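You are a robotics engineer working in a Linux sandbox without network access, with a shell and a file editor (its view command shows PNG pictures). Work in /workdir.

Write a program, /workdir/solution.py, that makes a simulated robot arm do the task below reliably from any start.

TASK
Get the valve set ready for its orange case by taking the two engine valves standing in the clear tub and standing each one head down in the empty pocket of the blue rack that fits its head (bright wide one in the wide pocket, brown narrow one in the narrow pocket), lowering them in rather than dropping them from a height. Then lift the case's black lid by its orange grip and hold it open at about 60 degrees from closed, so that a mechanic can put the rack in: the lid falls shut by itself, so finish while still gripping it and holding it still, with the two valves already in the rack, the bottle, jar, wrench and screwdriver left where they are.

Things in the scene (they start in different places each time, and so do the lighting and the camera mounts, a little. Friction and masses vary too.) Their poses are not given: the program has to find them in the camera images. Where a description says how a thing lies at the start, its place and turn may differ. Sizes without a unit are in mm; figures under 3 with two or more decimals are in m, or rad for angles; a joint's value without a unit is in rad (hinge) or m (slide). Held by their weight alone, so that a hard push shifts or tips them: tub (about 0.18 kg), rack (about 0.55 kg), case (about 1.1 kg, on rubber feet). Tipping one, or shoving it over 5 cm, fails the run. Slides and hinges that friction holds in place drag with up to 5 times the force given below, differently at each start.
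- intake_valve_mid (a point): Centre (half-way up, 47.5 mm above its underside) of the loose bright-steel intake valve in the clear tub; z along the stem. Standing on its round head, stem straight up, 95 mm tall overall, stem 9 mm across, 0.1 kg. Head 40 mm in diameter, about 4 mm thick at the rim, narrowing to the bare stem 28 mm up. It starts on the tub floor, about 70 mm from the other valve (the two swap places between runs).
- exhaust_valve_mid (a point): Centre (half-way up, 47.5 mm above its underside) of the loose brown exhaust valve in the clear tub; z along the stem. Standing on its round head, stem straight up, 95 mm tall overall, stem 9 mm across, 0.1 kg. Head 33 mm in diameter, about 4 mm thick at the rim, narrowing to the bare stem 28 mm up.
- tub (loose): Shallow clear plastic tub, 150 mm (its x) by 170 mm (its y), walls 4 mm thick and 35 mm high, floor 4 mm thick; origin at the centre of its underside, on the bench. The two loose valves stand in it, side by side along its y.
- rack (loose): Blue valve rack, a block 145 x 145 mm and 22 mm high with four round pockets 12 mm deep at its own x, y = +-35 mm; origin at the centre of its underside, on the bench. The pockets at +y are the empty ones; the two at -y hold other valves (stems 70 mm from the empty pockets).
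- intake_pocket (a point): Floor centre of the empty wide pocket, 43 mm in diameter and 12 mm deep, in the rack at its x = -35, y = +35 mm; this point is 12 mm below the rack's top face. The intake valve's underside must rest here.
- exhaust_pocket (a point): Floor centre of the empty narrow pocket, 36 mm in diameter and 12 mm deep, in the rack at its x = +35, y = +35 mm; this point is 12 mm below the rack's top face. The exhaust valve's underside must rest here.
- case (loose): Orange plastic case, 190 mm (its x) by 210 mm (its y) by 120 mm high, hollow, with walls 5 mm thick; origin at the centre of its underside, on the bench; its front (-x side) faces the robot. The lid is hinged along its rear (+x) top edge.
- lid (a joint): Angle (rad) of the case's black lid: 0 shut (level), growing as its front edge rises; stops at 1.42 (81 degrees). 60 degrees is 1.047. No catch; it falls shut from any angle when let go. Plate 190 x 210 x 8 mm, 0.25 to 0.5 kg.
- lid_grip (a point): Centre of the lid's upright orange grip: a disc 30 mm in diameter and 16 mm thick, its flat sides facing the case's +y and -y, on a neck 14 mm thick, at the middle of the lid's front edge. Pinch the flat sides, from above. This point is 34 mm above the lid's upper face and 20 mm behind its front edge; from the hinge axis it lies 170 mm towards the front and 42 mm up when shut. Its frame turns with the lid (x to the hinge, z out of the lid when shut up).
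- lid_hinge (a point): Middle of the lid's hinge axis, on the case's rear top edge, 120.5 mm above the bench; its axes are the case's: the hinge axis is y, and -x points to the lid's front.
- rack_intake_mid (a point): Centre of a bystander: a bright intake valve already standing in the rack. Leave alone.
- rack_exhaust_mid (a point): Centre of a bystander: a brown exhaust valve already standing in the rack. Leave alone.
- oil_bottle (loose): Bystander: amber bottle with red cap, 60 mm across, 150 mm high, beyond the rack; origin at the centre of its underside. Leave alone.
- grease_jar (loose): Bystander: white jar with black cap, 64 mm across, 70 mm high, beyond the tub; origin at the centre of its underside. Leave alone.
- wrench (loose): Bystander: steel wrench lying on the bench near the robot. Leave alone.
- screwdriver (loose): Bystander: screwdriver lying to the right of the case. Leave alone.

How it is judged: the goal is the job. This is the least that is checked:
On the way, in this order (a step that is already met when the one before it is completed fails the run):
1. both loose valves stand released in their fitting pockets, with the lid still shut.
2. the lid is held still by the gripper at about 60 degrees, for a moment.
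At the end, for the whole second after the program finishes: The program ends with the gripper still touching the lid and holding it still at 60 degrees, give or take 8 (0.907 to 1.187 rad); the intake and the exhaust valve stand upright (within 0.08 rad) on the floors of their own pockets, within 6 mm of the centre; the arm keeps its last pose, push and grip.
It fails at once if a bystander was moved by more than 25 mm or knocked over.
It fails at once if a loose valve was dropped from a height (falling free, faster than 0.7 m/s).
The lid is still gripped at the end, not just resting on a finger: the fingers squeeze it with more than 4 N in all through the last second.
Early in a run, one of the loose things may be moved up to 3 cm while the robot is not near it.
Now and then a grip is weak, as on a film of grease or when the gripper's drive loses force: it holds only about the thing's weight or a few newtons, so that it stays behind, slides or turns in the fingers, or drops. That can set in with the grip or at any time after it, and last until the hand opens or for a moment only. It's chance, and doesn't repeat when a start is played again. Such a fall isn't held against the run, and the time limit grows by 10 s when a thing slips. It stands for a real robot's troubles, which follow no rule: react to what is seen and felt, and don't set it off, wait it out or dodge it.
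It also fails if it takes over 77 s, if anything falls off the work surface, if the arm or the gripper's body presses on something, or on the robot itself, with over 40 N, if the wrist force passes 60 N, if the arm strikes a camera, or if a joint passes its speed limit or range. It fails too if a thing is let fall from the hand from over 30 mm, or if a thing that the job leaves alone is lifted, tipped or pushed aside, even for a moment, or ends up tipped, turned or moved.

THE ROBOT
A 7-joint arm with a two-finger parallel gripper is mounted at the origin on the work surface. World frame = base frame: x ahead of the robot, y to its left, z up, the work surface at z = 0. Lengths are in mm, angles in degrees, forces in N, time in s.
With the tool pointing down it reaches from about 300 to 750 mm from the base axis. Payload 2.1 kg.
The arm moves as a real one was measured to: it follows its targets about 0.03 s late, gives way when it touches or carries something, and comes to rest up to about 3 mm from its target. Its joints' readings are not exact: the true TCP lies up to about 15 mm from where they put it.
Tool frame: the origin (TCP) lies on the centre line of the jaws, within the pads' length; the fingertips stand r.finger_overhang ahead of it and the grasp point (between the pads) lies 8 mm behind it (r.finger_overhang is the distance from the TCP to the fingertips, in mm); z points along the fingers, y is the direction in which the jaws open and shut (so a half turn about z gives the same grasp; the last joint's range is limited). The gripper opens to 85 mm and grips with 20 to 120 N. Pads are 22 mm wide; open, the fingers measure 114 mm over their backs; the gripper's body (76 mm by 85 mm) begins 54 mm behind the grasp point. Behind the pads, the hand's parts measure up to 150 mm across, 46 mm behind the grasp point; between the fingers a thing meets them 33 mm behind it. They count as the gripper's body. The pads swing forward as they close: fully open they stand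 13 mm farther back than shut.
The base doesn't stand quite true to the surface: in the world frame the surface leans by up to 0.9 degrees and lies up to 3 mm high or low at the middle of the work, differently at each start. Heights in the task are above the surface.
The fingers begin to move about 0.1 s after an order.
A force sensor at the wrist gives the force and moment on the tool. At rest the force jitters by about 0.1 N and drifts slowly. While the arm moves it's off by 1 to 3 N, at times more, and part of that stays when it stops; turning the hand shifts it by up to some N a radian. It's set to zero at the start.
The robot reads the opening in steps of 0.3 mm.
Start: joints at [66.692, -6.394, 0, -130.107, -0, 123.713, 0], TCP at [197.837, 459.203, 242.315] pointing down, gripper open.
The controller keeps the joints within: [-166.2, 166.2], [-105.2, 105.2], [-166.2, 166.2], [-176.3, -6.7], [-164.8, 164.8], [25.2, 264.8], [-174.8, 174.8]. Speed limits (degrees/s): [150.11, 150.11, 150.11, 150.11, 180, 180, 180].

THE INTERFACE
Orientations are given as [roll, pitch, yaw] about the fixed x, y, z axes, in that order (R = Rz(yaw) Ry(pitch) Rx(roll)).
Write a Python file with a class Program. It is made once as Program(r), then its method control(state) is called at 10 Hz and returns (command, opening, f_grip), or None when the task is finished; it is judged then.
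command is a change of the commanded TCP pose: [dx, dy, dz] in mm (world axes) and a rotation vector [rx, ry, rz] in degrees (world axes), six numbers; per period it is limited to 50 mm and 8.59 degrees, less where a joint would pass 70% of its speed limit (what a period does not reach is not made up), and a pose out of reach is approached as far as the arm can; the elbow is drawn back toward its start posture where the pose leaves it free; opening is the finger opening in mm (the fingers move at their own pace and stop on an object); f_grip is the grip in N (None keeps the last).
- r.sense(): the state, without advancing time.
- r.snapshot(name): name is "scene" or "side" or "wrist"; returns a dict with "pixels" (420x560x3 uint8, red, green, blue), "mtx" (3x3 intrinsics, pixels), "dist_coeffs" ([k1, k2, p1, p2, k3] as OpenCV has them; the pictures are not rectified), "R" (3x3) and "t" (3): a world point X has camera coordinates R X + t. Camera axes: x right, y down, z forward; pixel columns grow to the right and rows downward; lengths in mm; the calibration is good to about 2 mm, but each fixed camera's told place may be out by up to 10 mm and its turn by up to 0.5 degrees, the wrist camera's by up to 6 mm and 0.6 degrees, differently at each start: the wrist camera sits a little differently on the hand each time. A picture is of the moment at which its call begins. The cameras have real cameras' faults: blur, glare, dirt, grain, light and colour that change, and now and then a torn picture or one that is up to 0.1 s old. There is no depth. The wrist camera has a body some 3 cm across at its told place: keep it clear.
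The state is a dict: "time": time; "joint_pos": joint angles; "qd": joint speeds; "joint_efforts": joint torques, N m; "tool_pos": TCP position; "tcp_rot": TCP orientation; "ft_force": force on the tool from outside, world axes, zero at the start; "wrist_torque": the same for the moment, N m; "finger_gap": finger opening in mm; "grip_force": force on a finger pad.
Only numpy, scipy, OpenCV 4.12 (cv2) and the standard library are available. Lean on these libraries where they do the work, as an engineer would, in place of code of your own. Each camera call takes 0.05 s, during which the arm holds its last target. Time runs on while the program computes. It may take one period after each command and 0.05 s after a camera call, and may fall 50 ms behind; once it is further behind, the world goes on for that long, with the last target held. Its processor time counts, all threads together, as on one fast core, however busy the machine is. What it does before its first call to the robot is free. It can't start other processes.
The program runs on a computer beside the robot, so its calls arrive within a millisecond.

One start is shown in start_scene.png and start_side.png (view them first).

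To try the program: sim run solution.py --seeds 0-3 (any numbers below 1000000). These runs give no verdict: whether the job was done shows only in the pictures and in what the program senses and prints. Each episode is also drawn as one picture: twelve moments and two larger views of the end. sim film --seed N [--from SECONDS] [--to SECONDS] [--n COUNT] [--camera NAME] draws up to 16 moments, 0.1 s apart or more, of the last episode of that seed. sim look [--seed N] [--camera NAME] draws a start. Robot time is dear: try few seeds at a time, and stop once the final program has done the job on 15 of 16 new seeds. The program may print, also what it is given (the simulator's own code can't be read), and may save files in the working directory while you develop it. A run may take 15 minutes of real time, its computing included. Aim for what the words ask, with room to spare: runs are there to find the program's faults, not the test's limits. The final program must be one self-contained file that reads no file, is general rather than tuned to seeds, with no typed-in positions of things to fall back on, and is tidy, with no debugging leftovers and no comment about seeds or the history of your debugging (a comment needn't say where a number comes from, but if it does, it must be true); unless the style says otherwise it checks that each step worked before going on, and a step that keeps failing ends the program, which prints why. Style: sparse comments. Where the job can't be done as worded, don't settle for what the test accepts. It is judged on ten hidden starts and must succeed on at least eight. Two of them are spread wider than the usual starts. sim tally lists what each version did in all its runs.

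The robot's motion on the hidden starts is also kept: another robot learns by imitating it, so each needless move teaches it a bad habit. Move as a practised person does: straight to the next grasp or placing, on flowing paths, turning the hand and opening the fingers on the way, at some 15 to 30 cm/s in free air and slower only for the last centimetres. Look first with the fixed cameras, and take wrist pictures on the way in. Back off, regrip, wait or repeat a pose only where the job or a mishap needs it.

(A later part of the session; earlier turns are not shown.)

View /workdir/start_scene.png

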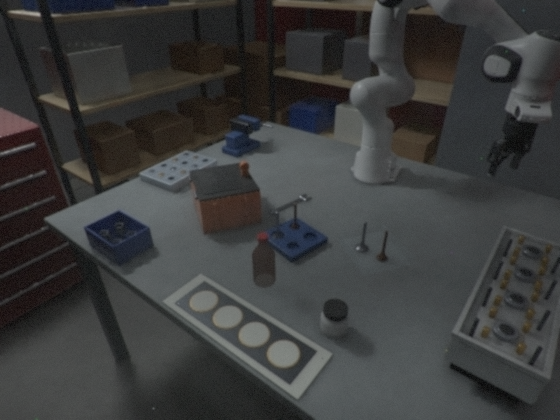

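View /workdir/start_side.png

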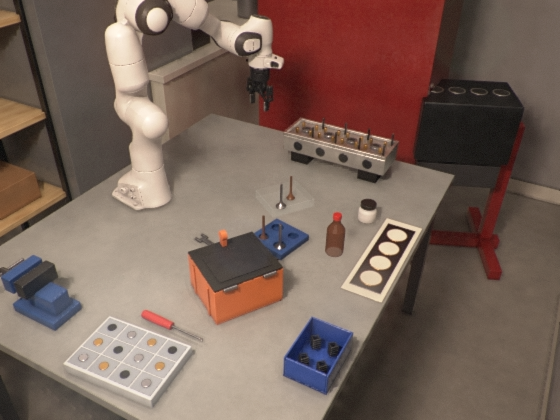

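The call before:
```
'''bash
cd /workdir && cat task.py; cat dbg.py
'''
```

```text


# ---------------------------------------------------------------- motion

PERIOD = 0.1
SPEED, TURN_SPEED = 190.0, 42.0
OPENING, NARROW_OPENING, LID_OPENING = 40.0, 16.0, 50.0
VALVE_FORCE, LID_FORCE = 40.0, 20.0
GRASP_HEIGHT = 76.0
LID_ANGLE, WRIST_TURN, PINCH_DEPTH = 60.0, 30.0, 6.0
JOINT_SPEEDS = np.array([150, 150, 150, 150, 180, 180, 180])


def ease(u):
    u = np.clip(u, 0, 1)
    return u * u * (3 - 2 * u)


class Path:
    """The commanded pose (x, y, z, yaw, pitch) as a sum of overlapping smooth strokes."""

    def __init__(self, pose):
        self.now = np.array(pose, float)
        self.last, self.behind = self.now, False
        self.halt()

    def halt(self):
        self.goal, self.strokes = self.now.copy(), []

    def move(self, seconds, delay=0.0, xy=None, z=None, yaw=None, pitch=None):
        goal = self.goal.copy()
        for index, value in ((slice(0, 2), xy if xy is None else xy[:2]), (2, z), (3, yaw), (4, pitch)):
            if value is not None:
                goal[index] = value
        self.strokes.append([goal - self.goal, -round(delay / PERIOD), max(round(seconds / PERIOD), 1)])
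        self.goal = goal

    def nudge(self, shift):
        self.move(PERIOD, xy=self.goal[:2] + shift[:2], z=self.goal[2] + shift[2])

    def time_to(self, xy, yaw=None, pitch=0.0):
        turn = 0 if yaw is None else np.hypot(yaw - self.goal[3], pitch - self.goal[4])
        return max(0.25 + np.linalg.norm(xy[:2] - self.goal[:2]) / SPEED, turn / TURN_SPEED, 0.5)

    def left(self):
        return max([(count - done) * PERIOD for _, done, count in self.strokes], default=0.0)

    @staticmethod
    def rotation(pose):
        return Rotation.from_euler("xyz", [180, pose[4], pose[3]], degrees=True)

    def shortfall(self, state):
        """A share of the motion that the controller cut off at its speed limit, to be made up."""
        due = self.now - 0.3 * (self.now - self.last)
        shift = due[:3] - state["tool_pos"]
        turn = (self.rotation(due) * Rotation.from_matrix(tool_pose(state).R).inv()).as_rotvec(degrees=True)
        error = max(np.linalg.norm(shift) / 12, np.linalg.norm(turn) / 3)
        capped = np.any(np.abs(state["qd"]) > 0.68 * JOINT_SPEEDS)
        self.behind = capped or error > (0.08 if self.behind else 1)
        if not self.behind or np.linalg.norm(state["ft_force"]) > 8:
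            return np.zeros(6)
        return 0.35 * np.r_[shift, turn] / max(error / 2, 1)

    def advance(self, state):
        extra = self.shortfall(state)
        self.last, self.now = self.now, self.goal.copy()
        for stroke in self.strokes:
            stroke[1] += 1
            self.now -= stroke[0] * (1 - ease(stroke[1] / stroke[2]))
        self.strokes = [stroke for stroke in self.strokes if stroke[1] < stroke[2]]
        turn = (self.rotation(self.now) * self.rotation(self.last).inv()).as_rotvec(degrees=True)
        return np.r_[(self.now - self.last)[:3], turn] + extra


def distance_to_segment(point, a, b):
    point, a, b = point[:2], a[:2], b[:2]
    u = np.clip((point - a) @ (b - a) / max((b - a) @ (b - a), 1e-6), 0, 1)
    return np.linalg.norm(a + u * (b - a) - point)


class Failure(Exception):
    """The job can't go on."""


class Mishap(Exception):
    """A step went wrong and can be tried again."""


# ---------------------------------------------------------------- the job

class Program:
    def __init__(self, r):
        self.r = r
        self.opening, self.squeeze = OPENING, VALVE_FORCE
        self.mount, self.mount_support = None, 0.0
        self.troubled = False
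        self.steps = self.job()

    def control(self, state):
        self.state, self.tool = state, tool_pose(state)
        self.gap, self.force = state["finger_gap"], np.array(state["ft_force"])
        try:
            next(self.steps)
        except StopIteration:
            return None
        except Failure as failure:
            print(f"Stopped: {failure}")
            return None
        return self.path.advance(state), self.opening, self.squeeze

    def wait(self, seconds, check=None):
        for _ in range(round(seconds / PERIOD)):
            yield
            if check:
                check()

    def finish(self, early=0.0, check=None):
        yield from self.wait(self.path.left() - early, check)

    def wrist(self):
        """A wrist picture; the hand's pose comes from the picture's own camera pose, as it may be a little old."""
        picture = self.r.snapshot("wrist")
        return View(picture, camera_pose(picture) @ self.tool_in_camera, self.gap, self.mount)

    def job(self):
        self.path = Path([*self.tool.p, self.tool.yaw, 0])
        self.survey()
        self.pending = [EXHAUST, INTAKE]
        while self.pending:
            valve = self.pending.pop(0)
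            yield from self.attempt(f"setting the {valve.name} valve", lambda: self.set_valve(valve))
        yield from self.attempt("opening the lid", self.open_lid)

    def attempt(self, what, step):
        for _ in range(4):
            try:
                return (yield from step())
            except Mishap as mishap:
                print(f"Trouble {what}: {mishap}")
                self.troubled = True
        raise Failure(f"{what} failed four times")

    def survey(self):
        for _ in range(3):
            views = [View(self.r.snapshot(name)) for name in ("scene", "side")]
            self.rack, rack_score = match_colour(views, RACK_LOOK, colour_blob(views, RACK_LOOK), 60, range(-60, 61, 5), 5)
            case, _ = match_colour(views, CASE_LOOK, colour_blob(views, CASE_LOOK), 110, range(-65, 66, 5), 8)
            self.case, case_score = match_colour(views, CASE_LOOK, case.p, 25, case.yaw + np.arange(-9, 10, 3), 5)
            spot, valve_score = spot_brown_valve(views, [(self.rack, 90), (self.case, 120)])
            dbg('survey', self.rack, rack_score, self.case, case_score, spot, valve_score)
            if rack_score > 0.2 and case_score > 0.45 and valve_score > 0.3:
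                break
        else:
            raise Failure("the fixed cameras don't show the rack, the case and the valves")
        self.places = {EXHAUST.name: spot, INTAKE.name: spot}
        self.seen, self.fallen, self.rack_known = set(), set(), False
        self.start = self.tool.p
        self.yaw = np.degrees(np.arctan2(self.rack.p[1], self.rack.p[0]))
        tool, picture = tool_pose(self.r.sense()), self.r.snapshot("wrist")
        self.tool_in_camera = camera_pose(picture).inverse() @ tool
        self.mount, support = find_mount(View(picture, tool, self.gap))
        dbg('mount', self.mount, support)

    # ---- valves

    def set_valve(self, valve):
        try:
            pose = None if valve.name in self.fallen else (yield from self.reach_valve(valve))
            if pose is None:
                pose = yield from self.recover_valve(valve)
            if pose is None:
                return
            if self.in_pocket(valve, pose):
                self.path.halt()
                self.path.move(0.7, z=pose.p[2] + 160)
                yield from self.finish(0.3)
                return
            yield from self.grasp_valve(valve, pose)
            yield from self.carry_valve(valve, pose)
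            felt = yield from self.seat_valve(valve)
            yield from self.leave_valve(valve, felt)
        except Mishap:
            self.path.halt()
            self.opening = OPENING if valve.name not in self.fallen else NARROW_OPENING
            yield from self.wait(0.3)
            self.path.move(0.6, z=max(self.path.goal[2], self.places[valve.name][2] + 140))
            yield from self.finish(0.2)
            raise

    def in_pocket(self, valve, pose):
        offset = self.rack.local(pose.p) - valve.pocket
        return np.linalg.norm(offset[:2]) < 4 and abs(offset[2]) < 7 and pose.R[:, 2] @ self.rack.R[:, 2] > 0.997

    def could_be(self, valve, pose):
        """Whether a valve at pose is clear of the other three, head and stem."""
        stems = self.other_stems(valve)[0 if len(self.seen - {valve.name}) else 1:]
        points = pose.world(np.outer([0, GRASP_HEIGHT], UP))
        return np.linalg.norm(points[:, None, :2] - stems[:, :2], axis=2).min() > 26

    def home_in(self, locate, clearance):
        """Steer down to a grasp by wrist pictures. locate(view, close) gives the TCP's goal and yaw, or None.

        Returns once a second picture has confirmed the goal, with the last stroke under way.
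        """
        path, goal, misses = self.path, None, 0
        yield from self.finish(0.4)
        for _ in range(8):
            found = locate(self.wrist(), goal is not None)
            agreed = found and goal is not None and np.linalg.norm(found[0][:2] - goal[:2]) < 8
            if agreed:
                path.move(0.3, xy=found[0], yaw=found[1])
                path.move(max(path.left(), 0.5), z=found[0][2])
                return True
            if goal is not None:
                path.halt()
                path.move(0.4, z=max(path.goal[2], goal[2] + clearance))
            goal = found and found[0]
            if found:
                seconds = path.time_to(goal, found[1], path.goal[4])
                path.move(seconds, xy=goal, yaw=found[1])
                path.move(1.3, seconds - 0.5, z=goal[2])
                yield from self.wait(seconds)
                continue
            misses += 1
            if misses == 3:
                break
            yield from self.wait(0.4)
        return False

    def reach_valve(self, valve):
        """Returns the valve's pose with the hand on its way down around the stem, or None if it doesn't stand there."""
        path, place, pose = self.path, self.places[valve.name], None

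        def locate(view, close):
            nonlocal pose
            self.refine_mount(view)
            span = 25 if close else 60 if valve.name in self.seen and not self.troubled else 110
            pose, support = find_valve(view, valve, pose.p if close else place, span, partial(self.could_be, valve))
            dbg('valve', pose, support, view=view, draw=(valve_outline, valve, pose))
            if support < (0.62 if self.troubled else 0.55 if close else 0.45):
                return None
            if close:
                self.places[valve.name] = pose.p.copy()
                self.seen.add(valve.name)
                if INTAKE.name not in self.seen:
                    self.note_valve(view, INTAKE, pose.p)
            return pose.world(GRASP_HEIGHT * UP), self.yaw

        self.opening, self.squeeze = OPENING, VALVE_FORCE
        seconds, height = path.time_to(place, self.yaw), place[2] + (155 if valve.name in self.seen else 175)
        path.move(seconds, xy=place, yaw=self.yaw, pitch=0)
        path.move(max(seconds, abs(path.goal[2] - height) / SPEED + 0.3), z=height)
        return pose if (yield from self.home_in(locate, 60)) else None

    def refine_mount(self, view):
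        if self.mount_support < 0.8 and abs(view.gap - OPENING) < 1:
            change, support = fit_mount(view, view.tool)
            if support < 0.8:
                change, support = find_mount(view)
            dbg('mount2', change, support)
            if support > 0.8:
                self.mount, self.mount_support = self.mount @ change, support

    def note_valve(self, view, valve, near):
        pose, support = find_valve(view, valve, near, 100, partial(self.could_be, valve))
        dbg('other', pose, support, view=view, draw=(valve_outline, valve, pose))
        if support > 0.5:
            self.places[valve.name] = np.array([*pose.p[:2], near[2]])
            self.seen.add(valve.name)

    def grasp_valve(self, valve, pose):
        yield from self.finish(0.1, self.guard())
        yield from self.close(2 * STEM_RADIUS)
        self.held, self.held_weight = self.tool.local(pose.p), 0.2
        if not any(self.look_held(self.wrist(), valve) for _ in range(3)):
            raise Mishap("its head doesn't show below the fingers")

    def guard(self):
        rest = self.force

        def check():
            if np.linalg.norm(self.force - rest) > 10:
                raise Mishap("the hand ran into something")
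        return check

    def close(self, width):
        self.opening = 0.0
        for _ in range(9):
            yield
            if self.state["grip_force"] > 15 and self.gap < width + 3:
                break
        dbg('closed', self.gap, self.state["grip_force"])
        if not width - 5 < self.gap < width + 3 or self.state["grip_force"] <= 15:
            raise Mishap("no firm grip")

    def look_held(self, view, valve):
        """Update where the head hangs in the hand: its depth is averaged unless it has clearly moved."""
        last = view.tool.world(self.held)
        head, support = fit_head(view, valve, last, 3)
        if support < 0.8:
            slid, slid_support = find_slid_head(view, valve, last)
            if slid_support > max(0.8, support + 0.2) and view.tool.local(slid)[2] < VALVE_LENGTH + 12:
                head, support = slid, slid_support
        dbg('held0', view.tool.local(head), support)
        if support > 0.8 and np.linalg.norm(head - last) > 3.5:
            self.held_weight = 0.0
            if np.linalg.norm(head - last) > 8:
                self.squeeze = 1.5 * VALVE_FORCE
        weight = support ** 4
        depth = last[2] + (head[2] - last[2]) * weight / max(self.held_weight + weight, 1e-6)
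        head, support = fit_head(view, valve, view.onto(head if support > 0.8 else last, depth), 0)
        dbg('held', view.tool.local(head), support, view=view, draw=(head_outline, valve, Pose(head)))
        if support > 0.4:
            self.held, self.held_weight = view.tool.local(head), self.held_weight + weight
        return support > 0.4

    def look_rack(self, view, valve, span):
        head = view.tool.world(self.held)
        view.hide(head + np.vstack([ring(z * UP, valve.radius + 1, 16)[:, :3] for z in (0, 4)]))
        view.hide(np.vstack([head + box(6, 6, 0, 0), view.tool.world(box(6, 6, 0, 0))]))
        pose, support = find_rack(view, self.rack, span)
        dbg('rack', pose, support, pose.world(valve.pocket), view=view, draw=(rack_edges, None, pose))
        if support > 0.6:
            self.rack = pose
        return support > 0.6

    def over_pocket(self, valve):
        """TCP position that puts the held valve on its pocket's floor."""
        return self.rack.world(valve.pocket) - self.tool.R @ self.held

    def check_held(self, valve):
        if self.gap < 3:
            raise Mishap("it slipped out of the fingers")
        self.places[valve.name][:2] = self.tool.world(self.held)[:2]

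    def other_stems(self, valve):
        other = self.places[(INTAKE if valve is EXHAUST else EXHAUST).name]
        return np.array([other, self.rack.world([-35, -35, 0]), self.rack.world([35, -35, 0])])

    def carry_valve(self, valve, pose):
        """Lift the valve clear of what lies on its way and bring it to just above its pocket."""
< truncated lines 342-433 >
...(0.4 * seconds)
                return
            yield from self.wait(0.2)
        raise Mishap("it doesn't stand in its pocket")

    # ---- a valve that has fallen

    def recover_valve(self, valve):
        """Find a lost valve from high up and get ready to grasp it. Returns None if the other valve goes first."""
        pose, lying, bottle = yield from self.search_valve(valve)
        self.places[valve.name] = np.array([*pose.p[:2], min(pose.p[2], self.rack.p[2] + RACK_TOP)])
        self.seen.add(valve.name)
        if lying:
            put_off = self.pending and valve.name not in self.fallen and self.pending[0].name not in self.fallen
            self.fallen.add(valve.name)
            if put_off:
                self.pending.append(valve)
                return None
            way, hold = yield from self.pick_lying(valve, pose, bottle)
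            yield from self.stand_up(valve, way, hold)
        self.fallen.discard(valve.name)
        if not lying and pose.R[2, 2] < 0.99:
            return (yield from self.reach_leaning(valve, pose))
        pose = yield from self.reach_valve(valve)
        if pose is None:
            raise Mishap("it doesn't stand where it should")
        return pose

    def search_valve(self, valve):
        path, place = self.path, self.places[valve.name]
        bench = np.array([*place[:2], self.rack.p[2]])
        for shift, height, span in (((40, 0), 270, 150), ((80, 40), 340, 240), ((0, -40), 340, 240)):
            spot = place[:2] + shift
            spot *= min(1, 700 / np.linalg.norm(spot))
            path.move(0.8, z=height)
            path.move(max(path.time_to(spot, self.yaw), 0.8), 0.3, xy=spot, yaw=self.yaw, pitch=0)
            yield from self.wait(path.left() + 0.2)
            view = self.wrist()
            rack, support = find_rack(view, self.rack, 60)
            if support > 0.7:
                self.rack = rack
            down, down_support = find_lying(view, valve, bench, span)
            up, up_support = find_leaning(view, valve, bench + 8 * UP, span, partial(self.could_be, valve))
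            dbg('lying', down, down_support, view=view, draw=(side_outline, valve, down))
            dbg('leaning', up, up_support, view=view, draw=(valve_outline, valve, up))
            if down_support > 0.6 and up_support < max(down_support, 0.8):
                return down, True, find_bottle(view, bench)
            if up_support > 0.72:
                return up, False, None
        raise Failure(f"the {valve.name} valve is not to be seen")

    @staticmethod
    def yaw_along(direction, place):
        """The yaw within a quarter turn of the arm's bearing that lines the hand up with direction, and which way."""
        bearing = np.degrees(np.arctan2(place[1], place[0]))
        yaw = bearing + (np.degrees(np.arctan2(direction[1], direction[0])) - bearing + 90) % 180 - 90
        return yaw, np.sign(euler([0, 0, yaw])[:, 0] @ direction)

    def reach_leaning(self, valve, pose):
        path, axis = self.path, pose.R[:, 2]
        yaw, way = self.yaw_along(axis, pose.p)
        pitch, above = way * np.degrees(np.arccos(axis[2])), pose.world(GRASP_HEIGHT * UP) + 50 * UP
        path.move(max(path.time_to(above, yaw, pitch), 1.2), xy=above, z=above[2], yaw=yaw, pitch=pitch)
        yield from self.wait(path.left() + 0.1)
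        view = self.wrist()
        closer, support = fit_at_depths(view, partial(valve_outline, valve), pose, 0 * UP, 8, [4, 4, 4, 4, 4, 0], (6, 3, 2))
        dbg('leaning', closer, support, view=view, draw=(valve_outline, valve, closer))
        if support < 0.65 or not self.could_be(valve, closer):
            raise Mishap("a closer look doesn't show it")
        stem = closer.world(GRASP_HEIGHT * UP)
        path.move(0.3, xy=stem)
        path.move(0.8, z=stem[2])
        return closer

    def touch_down(self, z, check=None, firmly=2.5):
        """Sink slowly until something bears the hand, at most to z; returns whether it did."""
        self.path.nudge([0, 0, -1])
        yield from self.wait(0.2)
        rest = self.force
        while self.force[2] - rest[2] < firmly:
            if self.path.goal[2] < z:
                return False
            self.path.nudge([0, 0, -1.5])
            yield from self.wait(PERIOD, check)
        return True

    def pick_lying(self, valve, pose, bottle):
        """Pinch the stem from above, where the hand has room; returns which way the head points and the grasp's height."""
        path = self.path
        yaw, way = self.yaw_along(-pose.R[:, 2], pose.p)
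        for hold in (50, 62, 40, 74, 85):
            hand = Pose(pose.world(hold * UP), euler([0, 0, yaw]))
            things = [(hand.local(self.other_stems(valve)), 8), (hand.local(bottle), 25)]
            if not any((np.abs(points[:, :2]) < np.add(half, margin)).all(1).any()
                       for points, margin in things for half in ((38, 43), (19, 75))):
                break
        else:
            raise Failure(f"the {valve.name} valve lies where the hand can't get at it")
        self.opening, self.squeeze = NARROW_OPENING, VALVE_FORCE
        path.move(max(path.time_to(hand.p, yaw), 1.0), xy=hand.p, yaw=yaw, z=hand.p[2] + 170)
        yield from self.finish(0.2)
        path.move(0.7, z=hand.p[2] + 110)
        yield from self.wait(0.8)
        view = self.wrist()
        closer, support = refit_lying(view, valve, pose, self.rack.p[2])
        dbg('lying', closer, support, hold, view=view, draw=(side_outline, valve, closer))
        if support < 0.6:
            raise Mishap("a closer look doesn't show it")
        pose, stem = closer, closer.world(hold * UP)
        path.move(0.4, xy=stem)
        path.move(0.8, z=max(stem[2] + 25, self.rack.p[2] + 55))
        yield from self.finish(0, self.guard())
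        for aside in (0, 2.5, -2.5):
            path.move(0.2, xy=stem + aside * hand.R[:, 1])
            if (yield from self.touch_down(stem[2] - 2, firmly=6)):
                path.move(0.2, z=self.tool.p[2] + 2)
                yield from self.finish()
            dbg('touched', self.tool.p - stem, self.force)
            if self.tool.p[2] < stem[2] + 14:
                break
        else:
            raise Mishap("a finger can't get down beside it")
        yield from self.close(2 * STEM_RADIUS)
        self.held = self.tool.local(pose.p)
        return way, hold

    def stand_up(self, valve, way, hold):
        """Lay the valve on the bare bench beside the start pose, take it again with the hand leaning, and set it upright."""
        path, check = self.path, partial(self.check_held, valve)
        bearing = np.degrees(np.arctan2(self.start[1], self.start[0])) + 12
        spot = euler([0, 0, bearing]) @ [525 - 25 * way, 0, self.rack.p[2]]
        path.move(1.1, z=spot[2] + 190)
        path.move(path.time_to(spot, bearing), 0.8, xy=spot, yaw=bearing)
        yield from self.finish(0, check)
        path.move(1.2, z=spot[2] + 35)
        yield from self.finish(0, check)
        if not (yield from self.touch_down(spot[2] - 15, check)):
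            raise Failure("the bench is not where it should be")
        self.opening = 2 * STEM_RADIUS + 5
        path.move(0.2, z=self.tool.p[2])
        yield from self.wait(0.4)
        if not (yield from self.touch_down(spot[2] - 15)):
            raise Failure("the bench is not where it should be")
        bench = self.tool.p[2] - tip_reach(self.gap)
        self.places[valve.name][2] = bench
        lean, corner = 45.0, 16.0
        path.move(0.5, z=bench + corner + 2)
        path.move(1.2, 0.2, pitch=-way * lean)
        yield from self.wait(path.left() + 0.2)
        dbg('leant', self.force, self.tool.p[2] - bench, view=self.wrist())
        yield from self.close(2 * STEM_RADIUS)
        middle = self.tool.p * [1, 1, 0] + euler([0, 0, bearing]) @ [way * (hold - VALVE_LENGTH / 2), 0, 0]
        lying = lying_pose(valve, middle + (bench + (valve.radius + STEM_RADIUS) / 2) * UP, bearing + 90 + 90 * way)
        self.held = self.tool.local(lying.p)
        path.move(1.2, z=bench + hold + 45)
        path.move(2.4, 0.3, pitch=way * (90 + resting_slope(valve) - lean))
        yield from self.finish(0, check)
        path.move(0.5, z=path.goal[2] - self.tool.world(self.held)[2] + bench + 14)
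        yield from self.finish(0, check)
        dbg('upright', self.tool.world(self.held), bench, view=self.wrist())
        if not (yield from self.touch_down(path.goal[2] - 35, check)):
            raise Failure("the bench is not where it should be")
        dbg('stood', self.tool.world(self.held), bench)
        self.opening = OPENING
        path.move(0.2, z=self.tool.p[2])
        yield from self.wait(0.4)
        path.move(0.9, z=bench + 160)
        path.move(1.6, 0.5, pitch=0)
        yield from self.finish(0.2)

    # ---- lid

    def open_lid(self):
        self.angle = 0.0
        try:
            yield from self.reach_lid()
            yield from self.close(GRIP_THICKNESS)
            yield from self.swing_lid(LID_ANGLE + 1)
            yield from self.hold_lid()
        except Mishap:
            self.path.halt()
            if self.angle and self.gap > GRIP_THICKNESS - 3:
                yield from self.swing_lid(0.0)
            self.opening = LID_OPENING
            yield from self.wait(0.3)
            self.path.move(0.5, z=max(self.path.goal[2], self.case.world(GRIP)[2] + 85))
            yield from self.finish(0.2)
            raise

    def pitch_at(self, angle):
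        """The hand leans back for reach, and turns with the lid late in the swing, where pad friction would drag the case."""
        return self.lean + 6 * np.logaddexp(0, (angle - LID_ANGLE + WRIST_TURN) / 6)

    def pinch_at(self, angle):
        fingers = euler([180, self.pitch_at(angle), self.case.yaw])[:, 2]
        return lid_pose(self.case, angle).world(GRIP) + PINCH_DEPTH * fingers

    def reach_lid(self):
        def locate(view, close):
            pose, support = find_case(view, self.case, 0 if close else 70)
            dbg('case', pose, support, pose.world(GRIP), self.lean, view=view, draw=(case_edges, None, pose))
            if support < 0.5:
                return None
            self.case = pose
            return self.pinch_at(0), pose.yaw

        path = self.path
        self.opening, self.squeeze = LID_OPENING, LID_FORCE
        self.lean = -np.clip(0.17 * (np.linalg.norm(self.case.world(GRIP)[:2]) - 385), 0, 45)
        pinch = self.pinch_at(0)
        seconds = path.time_to(pinch, self.case.yaw, self.lean)
        path.move(seconds, xy=pinch, yaw=self.case.yaw, pitch=self.lean)
        path.move(seconds, z=pinch[2] + 88)
        if not (yield from self.home_in(locate, 70)):
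            raise Failure("the lid's grip is not to be seen")
        yield from self.finish(0.1, self.guard())

    def check_pinch(self):
        if self.gap < GRIP_THICKNESS - 3:
            raise Mishap("the grip slipped out of the fingers")
        if self.state["grip_force"] < 10:
            raise Mishap("the fingers lost their force")

    def swing_lid(self, goal):
        """Follow the grip's arc, giving way to any load that the hinge would have to bear."""
        start = self.angle
        if not start:
            self.rest = self.force
        for u in np.linspace(0, 1, 6 + round(abs(goal - start) / 3.4))[1:]:
            angle = start + (goal - start) * ease(u)
            outward, sideways = unit(lid_pose(self.case, angle).R @ (GRIP - HINGE)), self.case.R[:, 1]
            load = self.force - self.rest
            opening_way = np.cross(sideways, outward)
            give = sum(axis * np.sign(load @ axis) * np.clip(0.25 * (abs(load @ axis) - 1.5), 0, 1.2)
                       for axis in (outward, sideways))
            dbg('swing', angle, load @ outward, load @ sideways, load @ opening_way, give, self.gap, self.state["grip_force"], self.path.now[:3] - self.tool.p)
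            if not goal and (self.gap < GRIP_THICKNESS - 3 or angle < 10 and load @ opening_way > 5):
                return
            self.path.nudge(self.pinch_at(angle) - self.pinch_at(self.angle) + give)
            self.path.move(PERIOD, pitch=self.pitch_at(angle))
            self.angle = angle
            yield
            if goal:
                self.check_pinch()

    def hold_lid(self):
        """Finish once two pictures in a row show the lid still, at its angle and well between the pads."""
        last = None
        for _ in range(6):
            yield from self.wait(0.3, self.check_pinch)
            view = self.wrist()
            case = find_open_case(view, self.case)
            angle, score = find_lid_angle(view, case)
            slid = view.tool.local(lid_pose(case, angle).world(GRIP)) + PINCH_DEPTH * UP
            dbg('end', angle, score, self.case.local(case.p), slid, self.force - self.rest, view=view, draw=(case_edges, None, lid_pose(case, angle)))
            if score < 0.5:
                continue
            if np.linalg.norm(slid) > 11:
                raise Mishap("the grip slides in the fingers")
            if abs(angle - LID_ANGLE) > 3.5:
                self.case, self.angle, last = case, angle, None
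                yield from self.swing_lid(LID_ANGLE)
            elif last is not None and abs(angle - last) < 0.4:
                print(f"Both valves are in the rack and the lid is held at {angle:.0f} degrees.")
                return
            else:
                last = angle
        raise Mishap("the lid isn't seen to stand still at its angle")


import pickle, os, time
np.set_printoptions(precision=1, suppress=True, linewidth=200)
_L = dict(pics=[], st=[], txt=[]); _P = [None]
def _f(a):
    if isinstance(a, Pose): return f"{a.p}{Rotation.from_matrix(a.R).as_euler('xyz',degrees=True)}"
    if isinstance(a, (float, np.floating)): return f"{a:.2f}"
    return str(a)
def dbg(*a, view=None, draw=None):
    t = f"{_P[0].state['time']:.2f} " + ' '.join(map(_f, a))
    _L['txt'].append(t)
    if view is not None:
        uv = None
        if draw and draw[2] is not None:
            fn, v, pose = draw; eye = pose.local(view.camera.p)
            uv = view.project(pose.world((fn(v, eye) if v else fn(eye))[:, :3]))
        _L['pics'].append((t, len(_L['raw']) - 1, uv))
class _R:
    def __init__(s, r): s.r = r; _L['raw'] = []
    def sense(s): return s.r.sense()
    def snapshot(s, n):
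        st = s.r.sense(); p = s.r.snapshot(n); m = _P[0].mount
        _L['raw'].append((n, p, st, m and (m.p, m.R))); return p
_Base = Program
class Program(_Base):
    def __init__(s, r):
        _P[0] = s; super().__init__(_R(r))
    def control(s, st):
        c = None
        try:
            c = super().control(st)
            _L['st'].append((st, s.path.now.copy(), s.opening))
        finally:
            if c is None or st['time'] > 76:
                n = len(os.listdir('runs')); print('log', n)
                pickle.dump(_L, open('runs/r%d.pkl' % n, 'wb'))
                c = None
        return c
```

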